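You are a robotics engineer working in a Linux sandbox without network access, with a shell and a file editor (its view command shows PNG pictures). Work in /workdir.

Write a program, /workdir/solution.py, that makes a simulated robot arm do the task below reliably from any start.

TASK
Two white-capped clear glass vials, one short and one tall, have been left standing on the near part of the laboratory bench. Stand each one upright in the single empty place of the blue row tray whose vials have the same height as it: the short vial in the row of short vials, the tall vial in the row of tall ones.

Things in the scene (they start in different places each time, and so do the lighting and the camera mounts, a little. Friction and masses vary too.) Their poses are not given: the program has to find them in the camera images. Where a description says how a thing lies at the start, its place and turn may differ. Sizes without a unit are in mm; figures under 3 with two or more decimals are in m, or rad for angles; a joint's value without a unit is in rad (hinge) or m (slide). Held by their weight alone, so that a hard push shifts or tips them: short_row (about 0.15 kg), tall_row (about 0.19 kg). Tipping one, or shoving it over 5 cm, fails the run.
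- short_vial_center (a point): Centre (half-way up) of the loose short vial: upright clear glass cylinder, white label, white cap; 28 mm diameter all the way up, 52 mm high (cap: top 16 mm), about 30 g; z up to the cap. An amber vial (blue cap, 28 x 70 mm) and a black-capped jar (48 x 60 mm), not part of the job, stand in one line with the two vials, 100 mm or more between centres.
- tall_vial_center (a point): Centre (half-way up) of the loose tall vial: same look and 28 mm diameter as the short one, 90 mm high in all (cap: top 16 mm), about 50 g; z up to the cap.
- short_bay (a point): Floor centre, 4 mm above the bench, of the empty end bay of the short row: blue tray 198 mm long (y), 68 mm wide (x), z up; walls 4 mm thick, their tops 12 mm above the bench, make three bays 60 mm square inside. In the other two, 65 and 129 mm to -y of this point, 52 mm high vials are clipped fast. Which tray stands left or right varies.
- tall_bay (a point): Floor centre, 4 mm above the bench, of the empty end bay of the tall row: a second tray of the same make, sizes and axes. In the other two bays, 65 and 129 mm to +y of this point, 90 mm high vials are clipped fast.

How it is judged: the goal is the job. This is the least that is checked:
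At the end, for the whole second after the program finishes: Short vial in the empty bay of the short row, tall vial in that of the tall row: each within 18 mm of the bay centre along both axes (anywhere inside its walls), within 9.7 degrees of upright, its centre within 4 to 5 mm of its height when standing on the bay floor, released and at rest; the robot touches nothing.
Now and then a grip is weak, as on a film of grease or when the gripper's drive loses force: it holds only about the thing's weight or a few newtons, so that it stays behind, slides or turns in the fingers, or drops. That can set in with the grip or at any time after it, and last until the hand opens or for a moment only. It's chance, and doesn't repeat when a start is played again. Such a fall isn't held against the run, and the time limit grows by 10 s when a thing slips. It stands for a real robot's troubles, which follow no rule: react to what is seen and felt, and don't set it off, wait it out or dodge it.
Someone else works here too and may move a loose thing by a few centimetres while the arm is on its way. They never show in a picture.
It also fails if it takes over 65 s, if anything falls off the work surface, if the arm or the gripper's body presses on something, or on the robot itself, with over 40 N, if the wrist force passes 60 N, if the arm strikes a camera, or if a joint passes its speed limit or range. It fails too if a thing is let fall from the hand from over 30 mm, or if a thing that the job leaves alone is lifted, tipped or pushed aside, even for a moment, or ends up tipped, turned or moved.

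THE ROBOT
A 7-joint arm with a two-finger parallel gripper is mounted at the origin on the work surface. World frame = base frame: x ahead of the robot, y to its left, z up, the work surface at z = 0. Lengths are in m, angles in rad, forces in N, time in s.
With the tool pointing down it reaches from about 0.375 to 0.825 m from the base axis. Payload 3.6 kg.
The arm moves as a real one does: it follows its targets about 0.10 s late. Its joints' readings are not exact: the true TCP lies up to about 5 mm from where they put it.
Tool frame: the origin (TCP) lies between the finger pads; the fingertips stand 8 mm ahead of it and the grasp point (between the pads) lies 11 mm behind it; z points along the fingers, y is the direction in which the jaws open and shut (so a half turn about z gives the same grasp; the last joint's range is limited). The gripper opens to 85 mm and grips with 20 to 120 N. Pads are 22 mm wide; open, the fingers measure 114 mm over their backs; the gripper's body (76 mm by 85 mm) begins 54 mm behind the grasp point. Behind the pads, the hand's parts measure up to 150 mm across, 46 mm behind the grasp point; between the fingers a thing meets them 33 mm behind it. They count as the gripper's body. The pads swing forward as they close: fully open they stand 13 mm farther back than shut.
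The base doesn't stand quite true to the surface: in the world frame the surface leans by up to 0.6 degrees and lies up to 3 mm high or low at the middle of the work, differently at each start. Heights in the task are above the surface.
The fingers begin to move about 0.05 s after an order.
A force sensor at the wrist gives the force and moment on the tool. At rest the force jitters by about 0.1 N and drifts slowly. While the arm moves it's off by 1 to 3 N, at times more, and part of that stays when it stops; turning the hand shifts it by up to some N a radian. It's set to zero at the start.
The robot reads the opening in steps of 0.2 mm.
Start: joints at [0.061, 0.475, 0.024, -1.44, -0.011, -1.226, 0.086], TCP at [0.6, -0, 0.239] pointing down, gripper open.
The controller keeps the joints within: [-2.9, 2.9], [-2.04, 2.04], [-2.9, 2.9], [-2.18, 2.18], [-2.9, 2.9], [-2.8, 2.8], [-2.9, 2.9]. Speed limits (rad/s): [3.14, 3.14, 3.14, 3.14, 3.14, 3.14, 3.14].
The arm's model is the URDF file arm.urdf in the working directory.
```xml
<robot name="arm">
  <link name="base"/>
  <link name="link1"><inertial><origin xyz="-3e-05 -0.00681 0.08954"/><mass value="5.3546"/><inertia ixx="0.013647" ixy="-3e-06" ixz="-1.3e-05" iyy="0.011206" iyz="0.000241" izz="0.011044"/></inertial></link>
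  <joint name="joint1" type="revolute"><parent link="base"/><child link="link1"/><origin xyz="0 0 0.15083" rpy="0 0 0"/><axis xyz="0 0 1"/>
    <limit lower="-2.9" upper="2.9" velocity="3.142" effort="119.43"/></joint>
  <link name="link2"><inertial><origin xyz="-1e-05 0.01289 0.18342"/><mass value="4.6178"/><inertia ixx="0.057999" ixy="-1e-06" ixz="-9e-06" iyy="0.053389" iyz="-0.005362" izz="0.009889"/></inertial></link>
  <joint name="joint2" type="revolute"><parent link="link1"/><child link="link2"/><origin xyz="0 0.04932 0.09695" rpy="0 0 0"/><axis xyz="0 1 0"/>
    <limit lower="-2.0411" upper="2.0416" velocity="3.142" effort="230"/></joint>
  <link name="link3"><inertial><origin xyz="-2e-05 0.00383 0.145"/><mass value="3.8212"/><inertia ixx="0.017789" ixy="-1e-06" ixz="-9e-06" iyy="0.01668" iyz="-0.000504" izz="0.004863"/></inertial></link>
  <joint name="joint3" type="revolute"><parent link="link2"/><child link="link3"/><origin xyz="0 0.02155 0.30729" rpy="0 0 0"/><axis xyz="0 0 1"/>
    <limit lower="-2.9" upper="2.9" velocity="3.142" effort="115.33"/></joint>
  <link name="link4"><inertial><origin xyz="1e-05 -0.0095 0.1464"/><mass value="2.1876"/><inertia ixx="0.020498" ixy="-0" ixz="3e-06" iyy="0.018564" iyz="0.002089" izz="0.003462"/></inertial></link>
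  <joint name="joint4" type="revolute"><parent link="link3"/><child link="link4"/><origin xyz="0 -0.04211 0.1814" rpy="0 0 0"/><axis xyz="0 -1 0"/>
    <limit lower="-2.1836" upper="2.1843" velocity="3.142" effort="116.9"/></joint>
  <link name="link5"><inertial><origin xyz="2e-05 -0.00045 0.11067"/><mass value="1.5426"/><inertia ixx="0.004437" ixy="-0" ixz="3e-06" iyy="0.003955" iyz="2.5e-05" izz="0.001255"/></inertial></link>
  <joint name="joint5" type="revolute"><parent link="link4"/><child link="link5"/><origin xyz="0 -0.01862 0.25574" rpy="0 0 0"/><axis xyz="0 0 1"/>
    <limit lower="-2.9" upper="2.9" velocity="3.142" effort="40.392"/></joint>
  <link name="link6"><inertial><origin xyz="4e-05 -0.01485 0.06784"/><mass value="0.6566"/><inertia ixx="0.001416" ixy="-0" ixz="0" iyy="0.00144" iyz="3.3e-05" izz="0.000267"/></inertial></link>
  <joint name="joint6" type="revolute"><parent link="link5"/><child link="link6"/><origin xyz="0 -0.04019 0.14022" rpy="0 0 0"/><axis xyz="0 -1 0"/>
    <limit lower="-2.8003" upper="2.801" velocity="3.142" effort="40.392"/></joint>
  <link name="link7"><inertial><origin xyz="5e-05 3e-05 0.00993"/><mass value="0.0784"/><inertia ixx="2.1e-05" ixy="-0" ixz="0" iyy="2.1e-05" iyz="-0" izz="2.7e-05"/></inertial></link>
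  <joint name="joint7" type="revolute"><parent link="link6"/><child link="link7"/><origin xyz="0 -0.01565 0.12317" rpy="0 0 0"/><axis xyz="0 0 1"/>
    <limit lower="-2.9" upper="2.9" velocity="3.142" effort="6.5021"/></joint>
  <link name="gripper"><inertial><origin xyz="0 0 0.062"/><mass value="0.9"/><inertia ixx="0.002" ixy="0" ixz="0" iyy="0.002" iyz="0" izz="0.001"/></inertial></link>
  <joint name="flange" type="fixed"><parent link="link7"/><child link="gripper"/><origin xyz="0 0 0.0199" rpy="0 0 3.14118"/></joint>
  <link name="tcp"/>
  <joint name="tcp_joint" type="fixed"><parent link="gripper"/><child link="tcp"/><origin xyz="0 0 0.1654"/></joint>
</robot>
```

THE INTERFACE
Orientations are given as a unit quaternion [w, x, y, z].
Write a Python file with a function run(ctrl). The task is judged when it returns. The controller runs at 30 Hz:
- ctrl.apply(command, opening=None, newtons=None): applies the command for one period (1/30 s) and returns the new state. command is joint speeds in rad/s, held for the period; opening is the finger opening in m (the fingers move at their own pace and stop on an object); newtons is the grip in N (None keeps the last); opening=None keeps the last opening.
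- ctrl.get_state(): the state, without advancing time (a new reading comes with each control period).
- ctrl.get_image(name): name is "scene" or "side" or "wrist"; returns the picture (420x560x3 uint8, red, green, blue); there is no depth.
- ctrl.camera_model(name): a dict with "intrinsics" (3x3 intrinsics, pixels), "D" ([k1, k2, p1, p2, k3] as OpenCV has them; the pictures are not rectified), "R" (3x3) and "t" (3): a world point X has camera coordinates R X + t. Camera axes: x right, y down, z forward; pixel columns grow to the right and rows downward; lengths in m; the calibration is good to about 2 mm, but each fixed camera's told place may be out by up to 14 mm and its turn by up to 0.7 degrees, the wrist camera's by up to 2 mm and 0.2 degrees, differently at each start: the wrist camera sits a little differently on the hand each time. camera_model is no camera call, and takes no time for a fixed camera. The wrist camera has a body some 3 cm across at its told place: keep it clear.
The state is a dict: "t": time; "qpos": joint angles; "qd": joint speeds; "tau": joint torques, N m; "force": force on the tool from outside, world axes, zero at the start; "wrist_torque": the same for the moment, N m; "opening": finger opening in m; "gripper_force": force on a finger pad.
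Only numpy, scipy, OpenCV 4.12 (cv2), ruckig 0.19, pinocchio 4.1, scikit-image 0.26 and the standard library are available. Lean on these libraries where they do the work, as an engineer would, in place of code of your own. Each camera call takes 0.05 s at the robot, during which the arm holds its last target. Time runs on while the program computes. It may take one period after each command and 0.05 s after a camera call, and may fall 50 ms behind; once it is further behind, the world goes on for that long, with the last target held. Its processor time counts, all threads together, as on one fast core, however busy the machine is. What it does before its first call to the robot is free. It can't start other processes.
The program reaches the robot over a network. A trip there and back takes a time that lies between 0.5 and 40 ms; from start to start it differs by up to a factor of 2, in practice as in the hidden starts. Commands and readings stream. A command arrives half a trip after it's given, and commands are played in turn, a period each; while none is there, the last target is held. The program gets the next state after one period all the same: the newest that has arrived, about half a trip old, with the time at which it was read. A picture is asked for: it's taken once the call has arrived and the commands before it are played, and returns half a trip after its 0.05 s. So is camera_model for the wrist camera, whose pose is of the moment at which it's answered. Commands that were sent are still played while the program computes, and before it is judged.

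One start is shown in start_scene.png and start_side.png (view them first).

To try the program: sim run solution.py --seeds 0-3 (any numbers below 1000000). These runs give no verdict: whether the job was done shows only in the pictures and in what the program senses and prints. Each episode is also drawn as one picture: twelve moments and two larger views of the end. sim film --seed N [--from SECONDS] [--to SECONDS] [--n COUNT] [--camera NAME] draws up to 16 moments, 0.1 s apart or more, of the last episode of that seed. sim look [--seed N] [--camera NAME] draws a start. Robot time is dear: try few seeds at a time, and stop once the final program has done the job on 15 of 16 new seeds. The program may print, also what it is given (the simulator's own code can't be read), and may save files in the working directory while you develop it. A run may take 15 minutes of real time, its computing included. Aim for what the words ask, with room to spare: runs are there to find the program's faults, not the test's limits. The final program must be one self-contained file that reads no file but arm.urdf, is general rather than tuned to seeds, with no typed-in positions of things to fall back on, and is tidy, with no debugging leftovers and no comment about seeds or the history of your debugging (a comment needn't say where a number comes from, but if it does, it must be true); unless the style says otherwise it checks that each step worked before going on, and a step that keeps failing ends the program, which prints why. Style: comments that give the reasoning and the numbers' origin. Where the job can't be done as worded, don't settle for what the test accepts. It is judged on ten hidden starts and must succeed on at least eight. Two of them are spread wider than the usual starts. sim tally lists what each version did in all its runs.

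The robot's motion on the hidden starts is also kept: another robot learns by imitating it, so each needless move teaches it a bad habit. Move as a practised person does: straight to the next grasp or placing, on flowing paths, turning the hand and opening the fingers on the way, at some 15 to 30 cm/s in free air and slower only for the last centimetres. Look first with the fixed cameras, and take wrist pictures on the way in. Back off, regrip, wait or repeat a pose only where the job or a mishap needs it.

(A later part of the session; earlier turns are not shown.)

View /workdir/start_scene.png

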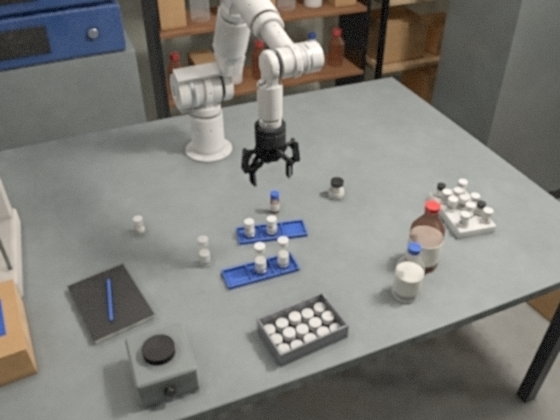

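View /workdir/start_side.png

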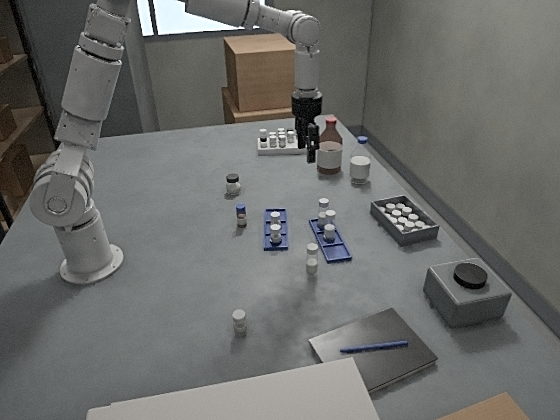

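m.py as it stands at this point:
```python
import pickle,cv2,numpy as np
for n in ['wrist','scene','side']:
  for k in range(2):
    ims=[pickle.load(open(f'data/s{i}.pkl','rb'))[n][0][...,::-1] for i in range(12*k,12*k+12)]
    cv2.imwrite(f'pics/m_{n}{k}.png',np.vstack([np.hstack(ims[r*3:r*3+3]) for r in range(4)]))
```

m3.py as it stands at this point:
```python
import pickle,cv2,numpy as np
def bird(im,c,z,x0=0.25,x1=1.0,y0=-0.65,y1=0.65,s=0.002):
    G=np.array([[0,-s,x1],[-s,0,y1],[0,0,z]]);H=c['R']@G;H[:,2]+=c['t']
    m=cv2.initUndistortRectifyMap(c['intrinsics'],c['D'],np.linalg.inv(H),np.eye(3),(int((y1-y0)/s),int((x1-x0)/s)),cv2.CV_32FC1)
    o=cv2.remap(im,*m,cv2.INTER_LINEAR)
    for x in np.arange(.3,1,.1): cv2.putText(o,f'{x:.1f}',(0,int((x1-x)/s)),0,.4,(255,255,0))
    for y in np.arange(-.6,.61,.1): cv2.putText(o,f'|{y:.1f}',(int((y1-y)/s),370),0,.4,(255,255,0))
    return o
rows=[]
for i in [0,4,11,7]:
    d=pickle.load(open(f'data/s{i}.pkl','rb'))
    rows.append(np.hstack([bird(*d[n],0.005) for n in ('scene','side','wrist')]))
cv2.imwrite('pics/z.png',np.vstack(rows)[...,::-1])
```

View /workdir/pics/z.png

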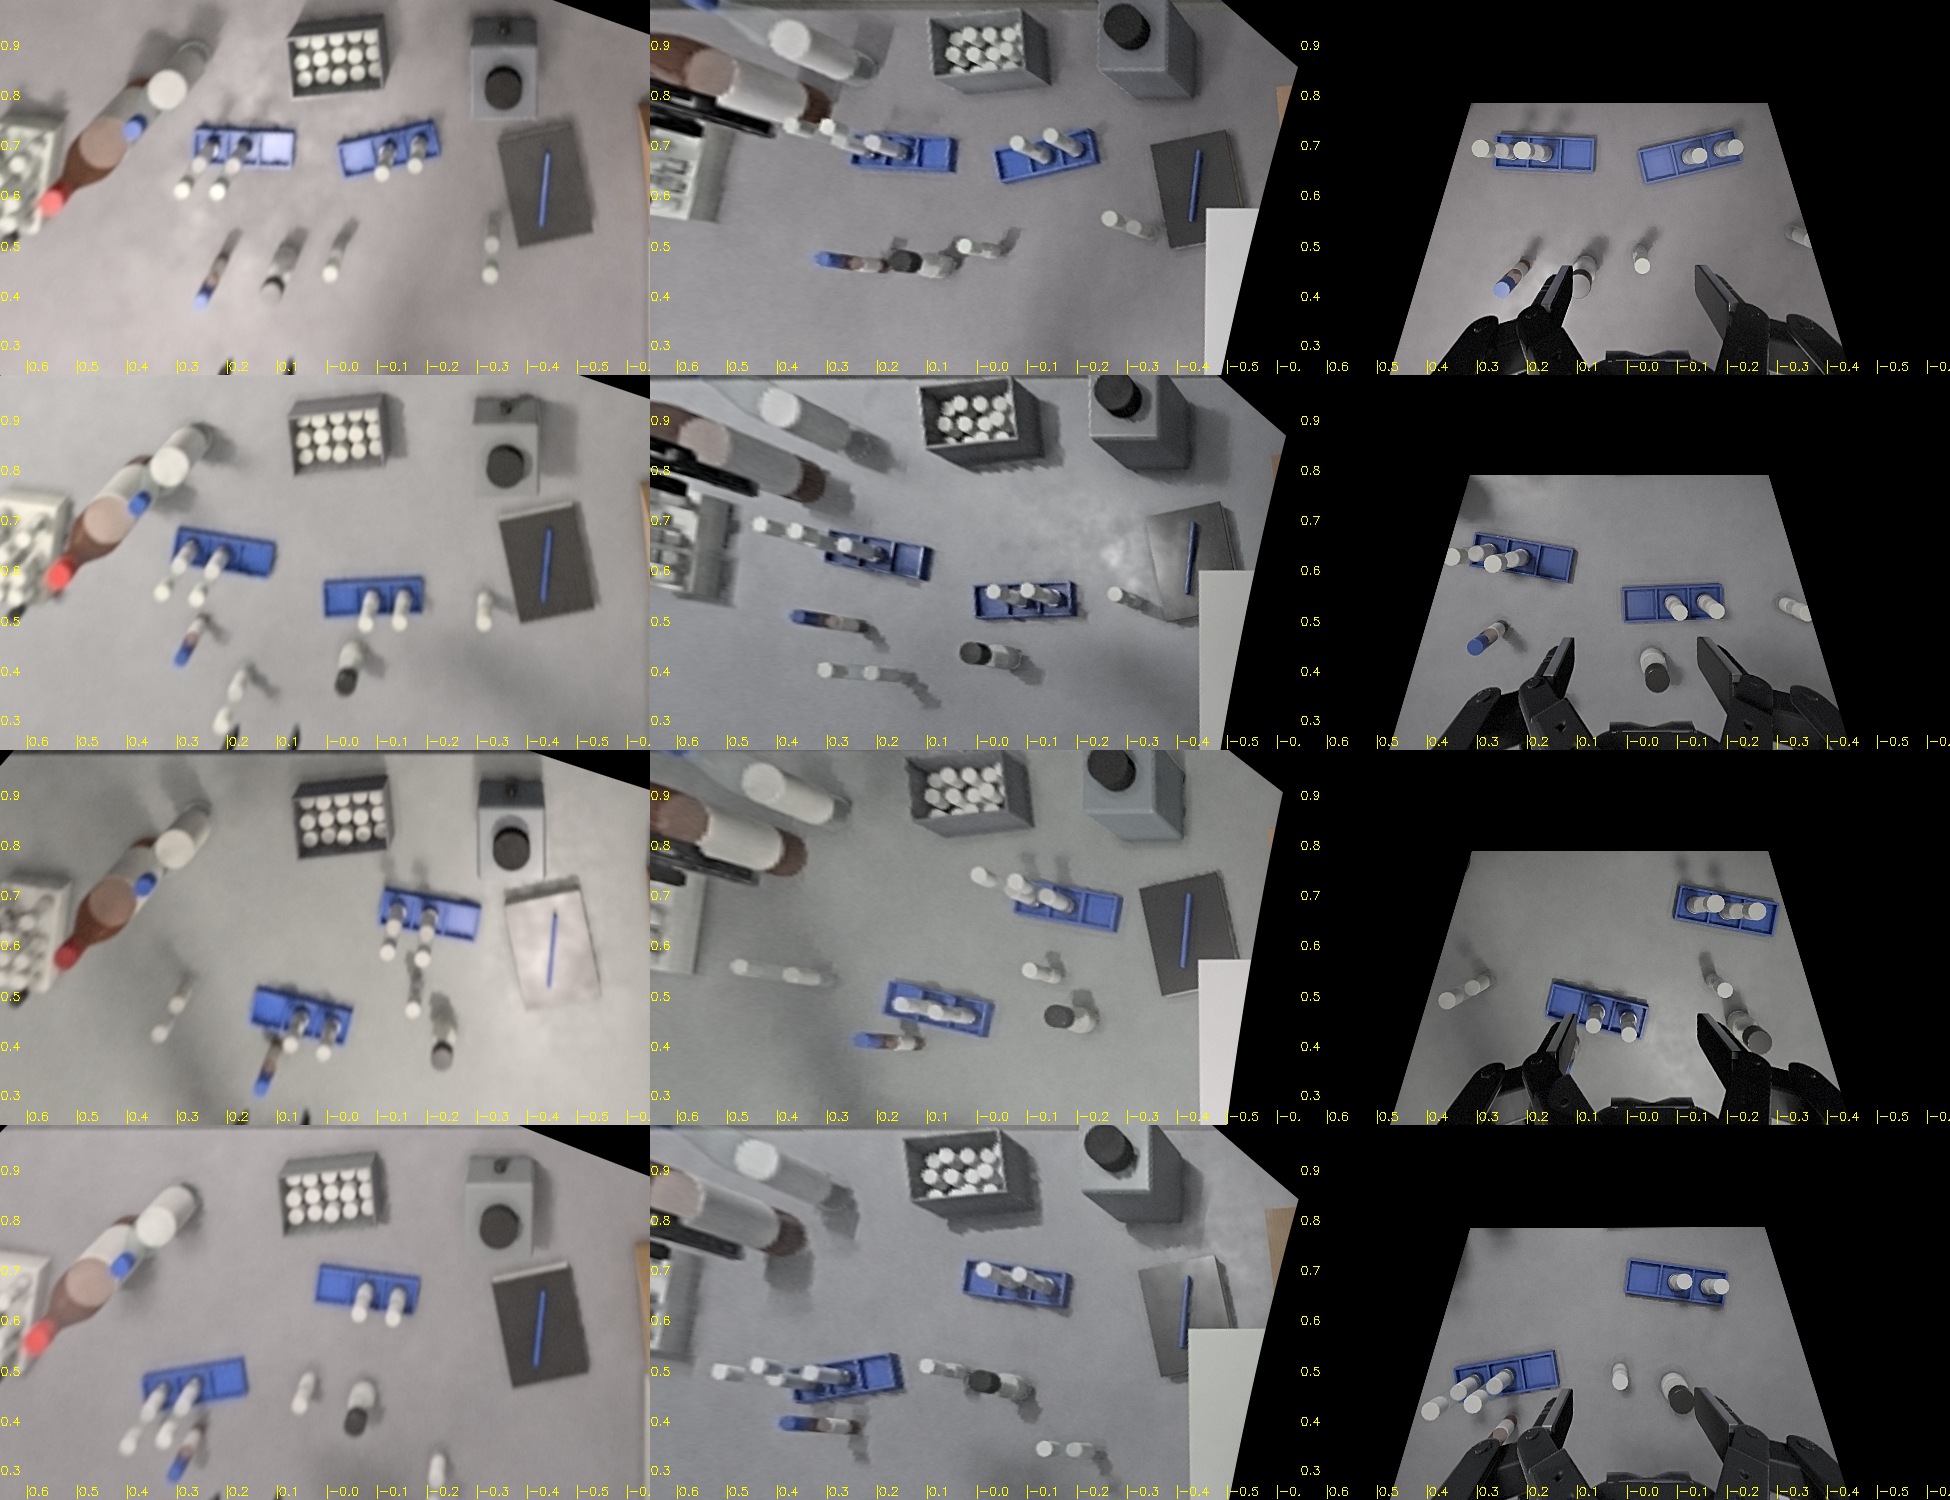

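```bash
cd /workdir; cat > vis.py <<'E'
from dataclasses import dataclass
from functools import cached_property

import cv2
import numpy as np

cv2.setNumThreads(1)

VIAL_RADIUS = 0.014
CAP_LENGTH = 0.016
VIAL_HEIGHT = {"short": 0.052, "tall": 0.090}
TRAY_HALF = np.array([0.099, 0.034])
WALL_TOP = 0.012
BAY_FLOOR = 0.004
BAY_PITCH = 0.0645


def direction(angle):
    return np.array([np.cos(angle), np.sin(angle)])


def turn2(angle):
    c, s = np.cos(angle), np.sin(angle)
    return np.array([[c, -s], [s, c]])


class Grid:
    """A square-celled patch of a level plane; columns run along x, rows along y."""

    def __init__(self, centre, half, cell):
        self.cell = cell
        self.size = 2 * np.round(np.broadcast_to(half, 2) / cell).astype(int) + 1
        self.origin = np.asarray(centre[:2]) - cell * (self.size - 1) / 2

    @cached_property
    def xy(self):
        return self.origin + self.cell * np.dstack(np.meshgrid(*map(np.arange, self.size)))

    def distance_to(self, point):
        return np.hypot(self.xy[..., 0] - point[0], self.xy[..., 1] - point[1])

    def peak(self, score):
        _, value, _, cell = cv2.minMaxLoc(score)
        return self.origin + self.cell * np.array(cell), value


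class View:
    def __init__(self, image, model):
        self.image = image
        self.K, self.D = np.array(model["intrinsics"]), np.array(model["D"])
        self.R, self.t = np.array(model["R"]), np.array(model["t"])

    @property
    def eye(self):
        return -self.R.T @ self.t

    @cached_property
    def grey(self):
        return cv2.cvtColor(self.image, cv2.COLOR_RGB2GRAY).astype(np.float32)

    @cached_property
    def blue(self):
        red, _, blue = cv2.split(self.image.astype(np.float32))
        return np.clip(((blue - red) / (blue + red + 20) - 0.06) / 0.14, 0, 1)

    @cached_property
    def white(self):
        dull = cv2.GaussianBlur(self.image.min(axis=2), (0, 0), 1.0)
        level = np.log(dull.astype(np.float32) + 10)
        around = np.log(cv2.medianBlur(dull, 41).astype(np.float32) + 10)
        width = int(2 * 2 * VIAL_RADIUS * self.K[0, 0] / np.linalg.norm(self.eye - [0.6, 0, 0.06])) | 1
        return np.minimum(level - around, cv2.morphologyEx(level, cv2.MORPH_TOPHAT, np.ones((width, width), np.uint8)))

    def project(self, points):
        cam = points @ self.R.T + self.t
        flat = cam[..., :2] / cam[..., 2:]
        r2 = (flat ** 2).sum(-1, keepdims=True)
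        return flat * (1 + r2 * (self.D[0] + r2 * self.D[1])) * np.diag(self.K)[:2] + self.K[:2, 2]

    def sample(self, layer, points):
        pixels = self.project(points).astype(np.float32)
        return cv2.remap(layer, pixels, None, cv2.INTER_LINEAR, borderValue=np.nan)

    def from_above(self, layer, grid, z, outside=0.0):
        plane = np.array([[grid.cell, 0, grid.origin[0]], [0, grid.cell, grid.origin[1]], [0, 0, z]])
        to_camera = self.R @ plane
        to_camera[:, 2] += self.t
        maps = cv2.initUndistortRectifyMap(self.K, self.D, np.linalg.inv(to_camera), np.eye(3),
                                           tuple(grid.size), cv2.CV_32FC1)
        return cv2.remap(layer, *maps, cv2.INTER_LINEAR, borderValue=outside)


@dataclass
class Tray:
    centre: np.ndarray
    angle: float

    def bay(self, index):
        return self.centre + index * BAY_PITCH * direction(self.angle)

    def distance_to(self, xy):
        local = (xy - self.centre) @ turn2(self.angle)
        return np.linalg.norm(np.maximum(np.abs(local) - TRAY_HALF, 0), axis=-1)


def tray_template(angle, cell):
    grid = Grid((0, 0), TRAY_HALF[0] + 0.02, cell)
    local = np.abs(grid.xy @ turn2(angle)) - TRAY_HALF
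    edge = local.max(-1)
    template = np.where(edge < -0.010, 0.4, np.where(edge < 0, 1.0, np.where(edge < 0.010, -0.7, 0)))
    return (template / template[template > 0].sum()).astype(np.float32)


def match_tray(blue, grid, angles):
    scores = [cv2.filter2D(blue, -1, tray_template(a, grid.cell), borderType=cv2.BORDER_CONSTANT) for a in angles]
    return np.max(scores, axis=0), np.asarray(angles)[np.argmax(scores, axis=0)]


def tray_outline():
    along, across = np.linspace(-0.093, 0.093, 32), np.linspace(-0.028, 0.028, 14)
    points, normals = [], []
    for side in (-1, 1):
        points += [(u, side * TRAY_HALF[1]) for u in along] + [(side * TRAY_HALF[0], v) for v in across]
        normals += [(0, side)] * len(along) + [(side, 0)] * len(across)
    return np.array(points), np.array(normals, float)


OUTLINE = tray_outline()


def fit_tray(view, tray):
    """Returns (tray, share of outline seen)"""
    centre, angle = tray.centre.copy(), tray.angle
    for reach in (0.012, 0.006):
        arm, normal = (part @ turn2(angle).T for part in OUTLINE)
        faces_camera = ((view.eye[:2] - centre - arm) * normal).sum(1) > 0
        steps = np.arange(-reach - 0.003, reach + 0.0031, 0.0005)
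        xy = (centre + arm)[:, None] + steps[:, None] * normal[:, None]
        z = np.broadcast_to(np.where(faces_camera, 0, WALL_TOP)[:, None], xy.shape[:2])
        points = np.dstack([xy, z])
        blue = view.sample(view.blue, points)
        unseen = np.isnan(blue).any(1)
        blue = np.nan_to_num(blue)
        last = len(steps) - 1 - np.argmax(blue[:, ::-1] > 0.5, axis=1)
        beyond = np.minimum(last + 6, len(steps) - 1)
        seen = ~unseen & (last < len(steps) - 4) & (view.sample(view.grey, points)[np.arange(len(last)), beyond] > 45)
        offset = steps[last] + 0.00025
        if seen.sum() < 15:
            return tray, 0.0
        jacobian = np.column_stack([normal, arm[:, 0] * normal[:, 1] - arm[:, 1] * normal[:, 0], np.ones(len(arm))])[seen]
        offset = offset[seen]
        step = np.zeros(4)
        for scale in (0.008, 0.004, 0.002, 0.0015, 0.001, 0.001):
            weight = 1 / (1 + ((offset - jacobian @ step) / scale) ** 2) ** 2
            step = np.linalg.solve(jacobian.T * weight @ jacobian + np.diag([0.2, 0.2, 0.002, 2.0]), jacobian.T * weight @ offset)
        centre, angle = centre + step[:2], angle + step[2]
    agree = np.abs(offset - jacobian @ step) < 0.002
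    ends = np.abs(OUTLINE[1][seen, 0]) > 0
    return Tray(centre, angle), min((agree & ends).sum() / 28, (agree & ~ends).sum() / 64)


def refind_tray(view, tray, reach=0.05, turn=0.15):
    grid = Grid(tray.centre, TRAY_HALF[0] + 0.02 + reach, 0.004)
    blue = view.from_above(view.blue, grid, WALL_TOP / 2, outside=0.3)
    score, angle = match_tray(blue, grid, tray.angle + np.array([-turn, 0, turn]))
    score[grid.distance_to(tray.centre) > reach] = -1
    centre, _ = grid.peak(score)
    return fit_tray(view, Tray(centre, angle.flat[score.argmax()]))


def find_trays(view):
    grid = Grid((0.55, 0), (0.32, 0.56), 0.006)
    score, angle = match_tray(view.from_above(view.blue, grid, WALL_TOP / 2), grid, np.radians(np.arange(0, 180, 10)))
    trays = []
    for _ in range(2):
        centre, value = grid.peak(score)
        tray, seen = fit_tray(view, Tray(centre, angle.flat[score.argmax()]))
        trays.append(tray)
        score[tray.distance_to(grid.xy) < 0.04] = -1
    return trays
E
cat > t1.py <<'E'
import pickle,time
from vis import *
np.set_printoptions(precision=3,suppress=True)
for i in range(24):
    d=pickle.load(open(f'data/s{i}.pkl','rb'))
    V={n:View(*d[n]) for n in ('scene','side','wrist')}
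    t=time.process_time()
    T=find_trays(V['scene'])
    for tr in T:
        w,s=refind_tray(V['wrist'],tr); a,sa=refind_tray(V['scene'],tr); b,sb=refind_tray(V['side'],w)
        print(i,w.centre,'%.2f %.2f|'%(w.angle,s),(a.centre-w.centre)*1e3,'%.3f %.2f|'%(a.angle-w.angle,sa),(b.centre-w.centre)*1e3,'%.3f %.2f'%(b.angle-w.angle,sb))
print(time.process_time()-t)
E
python t1.py
```

```text
0 [ 0.689 -0.128] 1.80 0.50| [15.875  0.238] 0.007 0.77| [ -2.058 -16.932] -0.002 0.66
0 [0.695 0.162] 1.53 0.50| [15.871  0.496] 0.007 0.32| [  0.48  -18.914] -0.010 0.50
1 [0.52 0.21] 1.33 0.83| [-31.348  25.959] 0.002 0.25| [-1.459  6.042] -0.008 0.46
1 [ 0.625 -0.04 ] 1.69 0.91| [-26.125  13.811] 0.014 0.50| [-3.243 -0.069] -0.008 0.61
2 [0.628 0.209] 1.36 0.50| [-3.744 20.862] 0.020 0.25| [12.889 19.591] -0.002 0.50
2 [ 0.596 -0.136] 1.35 1.00| [ 2.941 16.793] 0.018 0.57| [ 9.844 12.036] 0.011 0.47
3 [ 0.665 -0.216] 1.46 0.50| [-2.468 -6.652] 0.009 0.68| [-3.363  5.959] 0.005 0.83
3 [0.548 0.196] 1.34 0.75| [-9.913 -1.771] 0.022 0.72| [-5.153 23.236] 0.014 0.57
4 [ 0.546 -0.093] 1.61 0.82| [11.979 -2.796] 0.002 0.66| [ 1.602 -6.739] -0.002 0.50
4 [0.637 0.205] 1.40 0.71| [ 9.867 -3.372] 0.009 0.66| [  2.929 -11.236] -0.005 0.50
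5 [0.562 0.131] 1.36 0.89| [-28.335  10.721] -0.003 0.53| [-6.433  3.623] -0.002 0.68
5 [ 0.552 -0.108] 1.41 0.73| [-25.06    7.115] 0.047 0.22| [-4.383  3.171] 0.005 0.50
6 [0.625 0.247] 1.51 0.79| [-0.305  5.006] -0.013 0.53| [12.565 23.713] -0.005 0.64
6 [0.565 0.327] 3.04 0.00| [-4.341 -4.216] -0.039 0.16| [-13.723  10.317] 0.070 0.11
7 [ 0.686 -0.101] 1.44 0.64| [-12.738  18.354] 0.002 0.50| [-4.685 16.431] 0.006 0.84
7 [0.499 0.236] 1.73 0.71| [-17.268  24.102] 0.006 0.72| [-6.26  19.397] -0.004 0.57
8 [0.596 0.211] 1.71 0.50| [33.985 -8.001] -0.009 0.70| [ -1.237 -18.375] 0.003 0.56
8 [ 0.526 -0.042] 1.51 0.70| [30.313 -7.118] -0.002 0.59| [ -1.108 -14.872] 0.001 0.50
9 [ 0.536 -0.023] 1.71 0.86| [-7.006 13.133] 0.008 0.66| [-12.316   8.446] 0.003 0.55
9 [0.7  0.03] 1.78 0.50| [-4.508 12.391] 0.012 0.78| [-12.759   6.752] -0.006 0.68
10 [ 0.53  -0.171] 1.74 0.80| [ 6.183 15.735] 0.020 0.67| [ 0.644 23.227] -0.014 0.59
10 [0.654 0.099] 1.39 1.00| [15.444 21.467] -0.002 0.12| [ 2.287 33.307] 0.006 0.96
11 [0.481 0.057] 1.33 0.68| [-10.192  -8.504] 0.003 0.61| [ 1.816 15.119] 0.010 1.00
11 [ 0.679 -0.199] 1.39 1.00| [-5.312 -7.716] 0.010 0.75| [10.606 12.824] 0.008 0.61
12 [0.525 0.209] 1.32 0.68| [5.119 8.113] 0.005 0.68| [-4.589 13.289] 0.007 0.61
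12 [ 0.491 -0.023] 1.45 0.84| [4.789 6.53 ] 0.003 0.73| [-4.618  8.788] 0.004 0.93
13 [ 0.661 -0.135] 1.41 0.71| [17.607 -0.631] -0.011 0.54| [-8.947 17.547] 0.016 0.98
13 [0.487 0.265] 1.37 0.79| [26.335 -5.924] 0.011 0.64| [-19.154  -0.912] 0.016 0.04
14 [ 0.697 -0.091] 1.75 0.79| [-2.646 12.933] 0.015 0.72| [-4.614 -2.651] 0.022 0.50
14 [0.673 0.18 ] 1.68 0.50| [-6.091 14.55 ] 0.018 0.73| [-7.326 -6.412] 0.007 0.46
15 [0.566 0.083] 1.35 0.94| [7.643 8.649] 0.009 0.75| [-3.264 -3.643] -0.010 0.82
15 [ 0.58  -0.166] 1.49 0.80| [9.065 5.633] 0.013 0.69| [-4.663 -4.108] -0.008 0.50
16 [ 0.632 -0.159] 1.63 0.89| [8.232 2.59 ] 0.021 0.75| [-8.013  1.72 ] 0.002 0.68
16 [0.517 0.08 ] 1.50 0.81| [5.325 2.952] 0.013 0.64| [-9.822  2.737] 0.003 0.61
17 [ 0.511 -0.12 ] 1.49 0.79| [16.269 16.916] 0.005 0.75| [8.207 1.399] 0.010 0.93
17 [0.652 0.02 ] 1.75 0.71| [14.157 15.012] -0.002 0.77| [7.294 3.969] 0.008 0.71
18 [0.638 0.234] 1.61 0.71| [19.649 12.409] 0.003 0.64| [ 5.742 36.925] -0.004 0.54
18 [ 0.685 -0.099] 1.36 0.79| [20.056 15.403] 0.021 0.47| [ 6.085 29.762] 0.002 0.89
19 [ 0.683 -0.139] 1.35 0.50| [-16.246   7.288] 0.015 0.18| [6.746 7.218] 0.010 1.00
19 [0.694 0.142] 1.59 0.75| [-20.164   8.741] 0.015 0.71| [ 5.455 10.796] 0.003 0.68
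20 [ 0.549 -0.156] 1.58 0.50| [9.286 1.749] -0.004 0.72| [ 0.903 -7.171] 0.019 0.50
20 [0.561 0.158] 1.82 0.50| [14.502  1.645] -0.012 0.50| [-1.314 -8.108] 0.013 0.50
21 [0.55  0.176] 1.36 0.86| [-8.192 11.041] 0.002 0.64| [-8.624 -9.854] -0.005 0.29
21 [ 0.651 -0.07 ] 1.38 1.00| [-5.728  7.444] 0.001 0.54| [-10.669  -7.56 ] -0.003 0.50
22 [0.604 0.211] 1.74 0.50| [-9.142 15.73 ] 0.001 0.58| [-0.119 20.285] -0.009 0.64
22 [ 0.659 -0.021] 1.65 0.93| [-10.16   13.284] -0.009 0.66| [-1.109 13.721] -0.002 0.67
23 [ 0.678 -0.149] 1.43 1.00| [-4.045 15.428] -0.005 0.77| [-10.87    5.151] 0.011 0.50
23 [0.594 0.052] 1.38 1.00| [-1.882 15.947] -0.002 0.54| [-13.245   1.899] 0.014 0.50
0.07190217200000015
```

```bash
cd /workdir; cat > t2.py <<'E'
import pickle,time
from vis import *
rows=[]
for i in [0,2,20,6]:
    d=pickle.load(open(f'data/s{i}.pkl','rb'))
    V={n:View(*d[n]) for n in ('scene','side','wrist')}
    tr=find_trays(V['wrist'])[0 if i!=6 else 1]
    r=[]
    for n in ('wrist','scene','side'):
        w,s=refind_tray(V[n],tr)
        g=Grid(w.centre,(.07,.125),.0005)
        im=V[n].from_above(V[n].image,g,.012);b=V[n].from_above(V[n].blue,g,.012)
        b=np.repeat((b*255).astype(np.uint8)[...,None],3,2)
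        for p in (OUTLINE[0]@turn2(w.angle).T+w.centre-g.origin)/g.cell:
            for o in (im,b):cv2.circle(o,tuple(np.round(p).astype(int)),1,(255,0,0),-1)
        r+= [im,b]
    rows.append(np.hstack(r))
cv2.imwrite('pics/z.png',np.vstack(rows)[...,::-1])
E
python t2.py
```

View /workdir/pics/z.png

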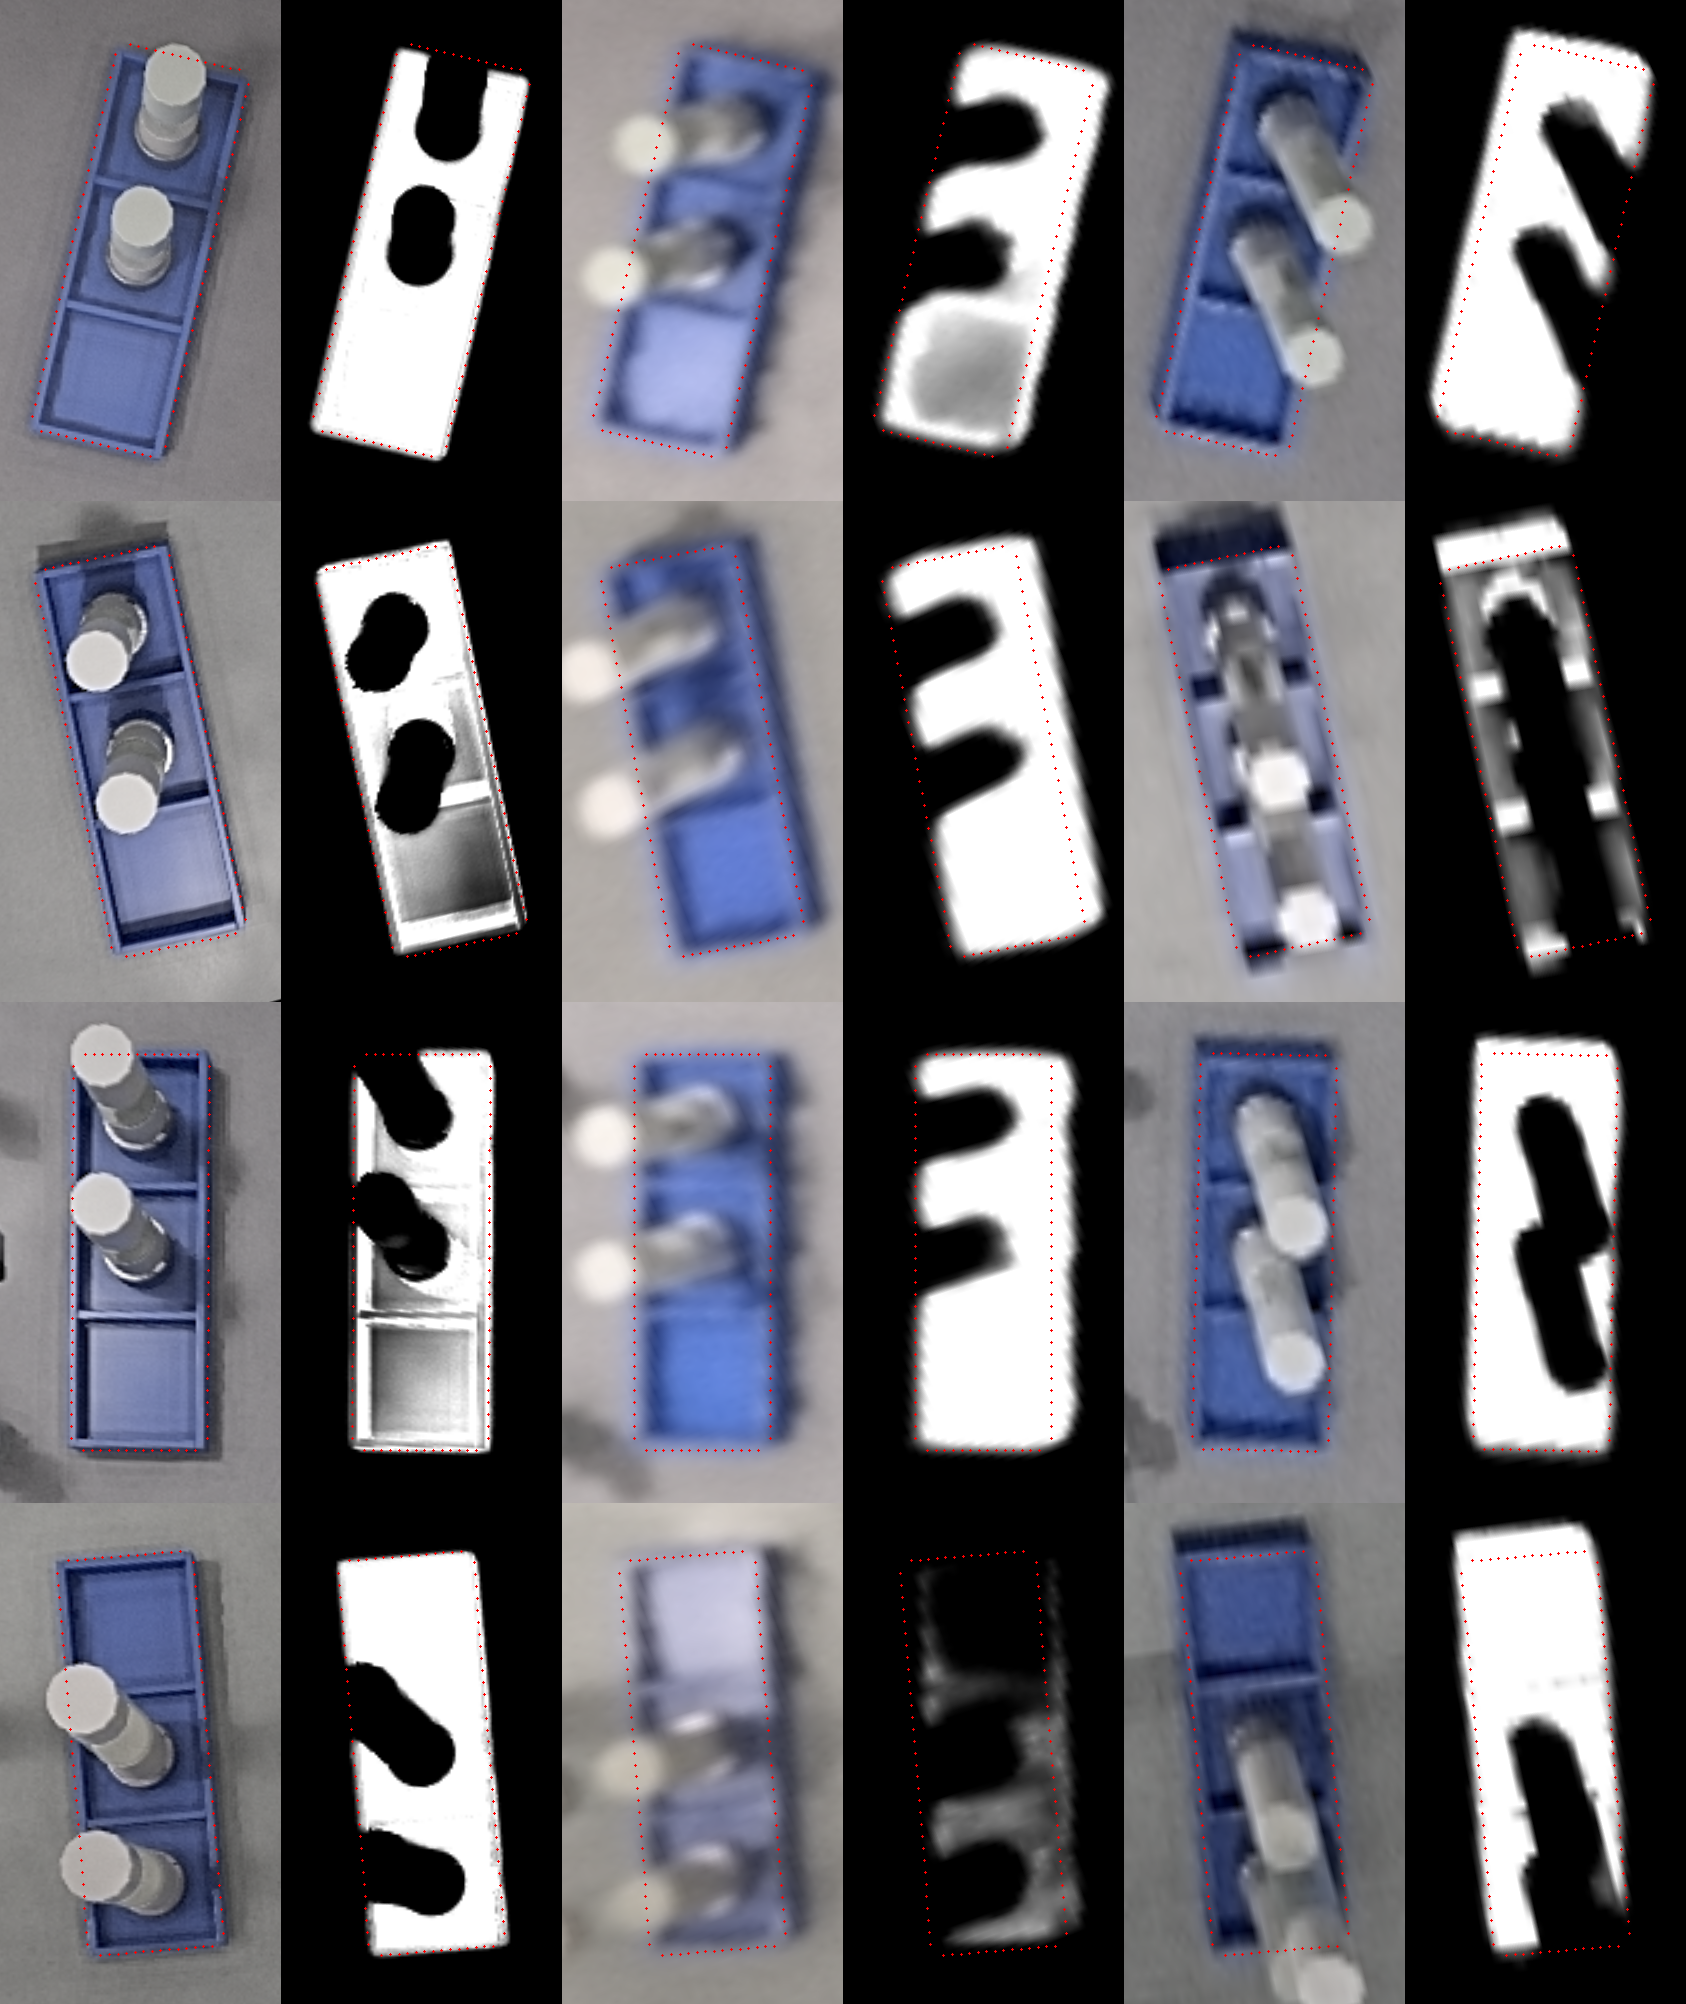

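```bash
cd /workdir; python - <<'E'
s=open('vis.py').read()
s=s.replace("""        return np.clip(((blue - red) / (blue + red + 20) - 0.06) / 0.14, 0, 1)
""","""        tint = (blue - red) / (blue + red + 40)
        bench = np.median(tint[::8, ::8][self.grey[::8, ::8] > 70])
        return np.clip((tint - bench - 0.03) / 0.07, 0, 1)
""")
s=s.replace("""np.ones(len(arm))])[seen]""","""np.ones(len(arm)),
                                    ((centre + arm - view.eye[:2]) * normal).sum(1) / view.eye[2]])[seen]""")
s=s.replace("np.zeros(4)","np.zeros(5)").replace("[0.2, 0.2, 0.002, 2.0]","[0.02, 0.02, 0.001, 1.0, 0.03]")
s=s.replace("centre, angle = centre + step[:2], angle + step[2]","centre, angle = centre + step[:2], angle + step[2]\n    fit_tray.dbg=step[3:]")
s=s.replace('''def find_trays(view):
    grid = Grid((0.55, 0), (0.32, 0.56), 0.006)
    score, angle = match_tray(view.from_above(view.blue, grid, WALL_TOP / 2), grid, np.radians(np.arange(0, 180, 10)))
    trays = []
    for _ in range(2):
        centre, value = grid.peak(score)
        tray, seen = fit_tray(view, Tray(centre, angle.flat[score.argmax()]))
        trays.append(tray)
        score[tray.distance_to(grid.xy) < 0.04] = -1
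    return trays
''','''def find_trays(views):
    grid = Grid((0.55, 0), (0.32, 0.56), 0.008)
    blue = np.nanmean([v.from_above(v.blue, grid, WALL_TOP / 2, np.nan) for v in views], axis=0)
    score, angle = match_tray(np.nan_to_num(blue), grid, np.radians(np.arange(0, 180, 10)))
    trays = []
    for _ in range(2):
        centre, value = grid.peak(score)
        trays.append(Tray(centre, angle.flat[score.argmax()]))
        score[trays[-1].distance_to(grid.xy) < 0.06] = -1
    return trays
''')
open('vis.py','w').write(s)
E
cat > t1.py <<'E'
import pickle,time,warnings
warnings.simplefilter('ignore')
from vis import *
np.set_printoptions(precision=3,suppress=True)
for i in range(24):
    d=pickle.load(open(f'data/s{i}.pkl','rb'))
    V={n:View(*d[n]) for n in ('scene','side','wrist')}
    t=time.process_time()
    T=find_trays(V.values())
    for tr in T:
        w,s=refind_tray(V['wrist'],tr);db=fit_tray.dbg*1e3; a,sa=refind_tray(V['scene'],tr); b,sb=refind_tray(V['side'],w)
        print(i,w.centre,db,'%.2f %.2f|'%(w.angle,s),(a.centre-w.centre)*1e3,'%.3f %.2f|'%(a.angle-w.angle,sa),(b.centre-w.centre)*1e3,'%.3f %.2f'%(b.angle-w.angle,sb))
print(time.process_time()-t)
E
python t1.py
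```

```text
0 [0.694 0.163] [ 1.943 -6.621] 1.53 0.75| [21.676 -4.112] -0.003 0.55| [ -2.767 -27.842] -0.002 0.50
0 [ 0.688 -0.13 ] [ 2.399 -7.804] 1.80 0.75| [23.543  0.351] 0.009 0.53| [ -0.539 -12.412] -0.002 0.73
1 [ 0.625 -0.039] [ 1.621 -0.027] 1.69 0.91| [-22.056  11.91 ] 0.013 0.46| [-4.596 -4.959] -0.005 0.50
1 [0.52  0.209] [0.314 3.212] 1.33 0.83| [-26.246  25.664] 0.010 0.36| [-3.213 -0.839] -0.005 0.46
2 [0.627 0.211] [ 0.787 -4.117] 1.37 1.00| [ 1.127 13.441] 0.021 0.43| [12.422 11.542] -0.002 0.46
2 [ 0.594 -0.138] [ 1.744 -5.249] 1.35 1.00| [21.974 13.885] 0.004 0.02| [13.419  9.486] 0.007 0.50
3 [ 0.664 -0.219] [ 1.964 -7.356] 1.46 0.61| [ 7.304 -5.854] 0.010 0.50| [-4.988  4.621] 0.001 0.50
3 [0.546 0.199] [ 0.912 -3.007] 1.34 0.79| [-2.821 -9.802] 0.009 0.36| [-5.568  9.913] 0.010 0.46
4 [ 0.546 -0.093] [ 0.506 -0.206] 1.61 0.82| [19.433 -4.29 ] 0.005 0.48| [ 3.559 -1.408] -0.002 0.25
4 [0.636 0.206] [ 0.555 -2.073] 1.40 0.75| [16.476 -7.424] 0.008 0.50| [  2.635 -14.921] -0.000 0.46
5 [ 0.552 -0.107] [0.646 2.207] 1.41 0.78| [-22.67    7.629] 0.005 0.64| [-5.535  1.09 ] 0.010 0.61
5 [0.561 0.131] [ 0.855 -1.818] 1.36 0.94| [-17.922   6.994] 0.001 0.50| [-3.825  8.974] -0.011 0.80
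6 [0.624 0.25 ] [ 1.788 -4.561] 1.51 0.71| [ 9.743 -2.598] 0.006 0.59| [10.573 11.754] 0.002 0.29
6 [ 0.575 -0.078] [1.014 2.014] 1.49 0.81| [5.414 3.986] 0.027 0.66| [ 8.757 16.205] -0.003 0.50
7 [0.498 0.238] [ 1.999 -3.141] 1.73 0.71| [-7.089 17.607] 0.004 0.46| [-5.619  7.567] -0.000 0.43
7 [ 0.686 -0.101] [ 2.238 -4.896] 1.44 0.79| [-8.098 10.561] 0.005 0.39| [-5.947 13.682] 0.008 0.54
8 [ 0.525 -0.043] [0.321 1.098] 1.51 0.80| [34.95  -7.191] -0.012 0.77| [ -0.987 -17.387] 0.000 0.50
8 [0.594 0.216] [  1.972 -10.077] 1.71 0.98| [ 35.34  -11.732] -0.007 0.72| [  0.589 -24.152] 0.003 0.59
9 [0.7   0.029] [ 1.11  -3.694] 1.78 0.75| [ 1.275 10.616] 0.012 0.55| [-13.287   5.565] -0.002 0.71
9 [ 0.536 -0.023] [ 0.728 -0.926] 1.71 0.91| [-0.738  9.51 ] 0.011 0.43| [-9.149 13.73 ] 0.009 0.77
10 [ 0.528 -0.174] [ 1.398 -3.923] 1.75 0.80| [15.783 17.16 ] 0.010 0.48| [ 2.117 23.093] -0.009 0.57
10 [0.653 0.1  ] [ 1.922 -4.439] 1.40 1.00| [11.851 15.089] -0.001 0.57| [ 0.634 23.843] -0.003 0.50
11 [0.479 0.058] [ 1.073 -3.744] 1.33 0.77| [  2.828 -11.66 ] 0.005 0.42| [3.311 6.848] 0.009 0.50
11 [ 0.679 -0.202] [ 1.874 -4.04 ] 1.39 0.96| [ 1.324 -7.348] 0.003 0.50| [7.79 9.87] 0.008 0.50
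12 [ 0.492 -0.022] [0.541 2.451] 1.45 0.84| [14.206  3.781] 0.001 0.47| [-5.946  4.773] 0.001 0.75
12 [0.524 0.21 ] [ 0.645 -1.975] 1.32 0.79| [14.767  2.516] 0.004 0.50| [-4.275  8.347] 0.004 0.32
13 [ 0.661 -0.135] [1.176 0.753] 1.41 0.75| [25.231 -0.517] -0.009 0.48| [-10.418  13.231] 0.018 0.50
13 [0.486 0.266] [ 0.931 -1.825] 1.37 0.79| [ 33.722 -10.531] 0.004 0.55| [-17.395  -1.568] 0.019 0.04
14 [0.673 0.183] [ 2.315 -8.715] 1.68 0.79| [-0.136  8.599] 0.014 0.50| [ -8.395 -14.626] 0.016 0.50
14 [ 0.697 -0.091] [ 1.62  -0.973] 1.75 0.79| [ 5.013 11.323] 0.013 0.50| [-3.875 -1.055] 0.020 0.73
15 [ 0.579 -0.17 ] [ 1.386 -5.722] 1.50 0.81| [21.74   6.388] 0.012 0.50| [-4.049 -5.655] -0.009 0.50
15 [0.566 0.083] [ 1.239 -1.164] 1.35 1.00| [15.266  1.447] 0.009 0.39| [-2.287 -2.34 ] -0.008 0.50
16 [ 0.631 -0.161] [ 1.769 -4.457] 1.62 0.92| [16.777  2.573] 0.019 0.50| [-8.433  1.389] 0.007 0.64
16 [0.517 0.081] [1.026 0.851] 1.50 0.86| [11.326 -1.597] 0.019 0.12| [-8.748  6.667] 0.000 0.29
17 [ 0.513 -0.119] [0.535 5.578] 1.49 0.82| [19.714 12.731] 0.005 0.43| [ 5.733 -0.993] 0.010 0.89
17 [0.651 0.02 ] [ 2.165 -2.414] 1.75 0.75| [15.233 15.153] -0.008 0.75| [ 4.727 -2.469] 0.009 0.50
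18 [0.637 0.236] [ 2.55 -3.83] 1.61 0.64| [24.874  7.743] -0.001 0.46| [-0.793 24.014] -0.001 0.32
18 [ 0.684 -0.099] [2.051 1.69 ] 1.36 0.79| [24.907 13.482] -0.012 0.55| [ 5.801 31.106] -0.001 0.50
19 [0.694 0.142] [ 1.433 -2.804] 1.59 0.75| [-16.191   3.981] 0.013 0.46| [2.49  0.436] 0.006 0.43
19 [ 0.683 -0.14 ] [ 0.992 -3.232] 1.35 0.75| [-6.647  5.07 ] 0.015 0.47| [3.948 1.407] 0.006 0.50
20 [ 0.549 -0.157] [0.548 3.453] 1.58 0.79| [16.937  0.358] -0.013 0.48| [3.445 4.372] 0.016 0.94
20 [0.558 0.159] [ 2.165 -7.259] 1.82 0.71| [23.433 -3.667] -0.014 0.48| [ -1.835 -16.16 ] 0.014 0.50
21 [ 0.651 -0.07 ] [ 1.682 -1.505] 1.38 1.00| [2.415 6.896] -0.000 0.53| [-11.382 -10.686] -0.002 0.50
21 [0.549 0.177] [ 0.661 -1.762] 1.36 0.88| [-1.223  4.07 ] 0.008 0.39| [-7.363 -9.215] 0.000 0.32
22 [0.602 0.215] [  2.546 -11.737] 1.74 0.75| [-0.246  8.166] 0.001 0.50| [0.377 8.007] -0.004 0.46
22 [ 0.659 -0.022] [ 2.272 -6.467] 1.65 1.00| [-0.176 11.268] -0.008 0.50| [-2.496  6.985] 0.008 0.43
23 [ 0.679 -0.148] [1.902 3.21 ] 1.43 1.00| [ 5.15  12.644] -0.004 0.50| [-10.324   4.471] 0.012 0.68
23 [0.594 0.052] [1.715 0.963] 1.38 1.00| [ 3.004 19.56 ] -0.002 0.50| [-12.983   2.587] 0.010 0.50
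0.054840563000000175
```

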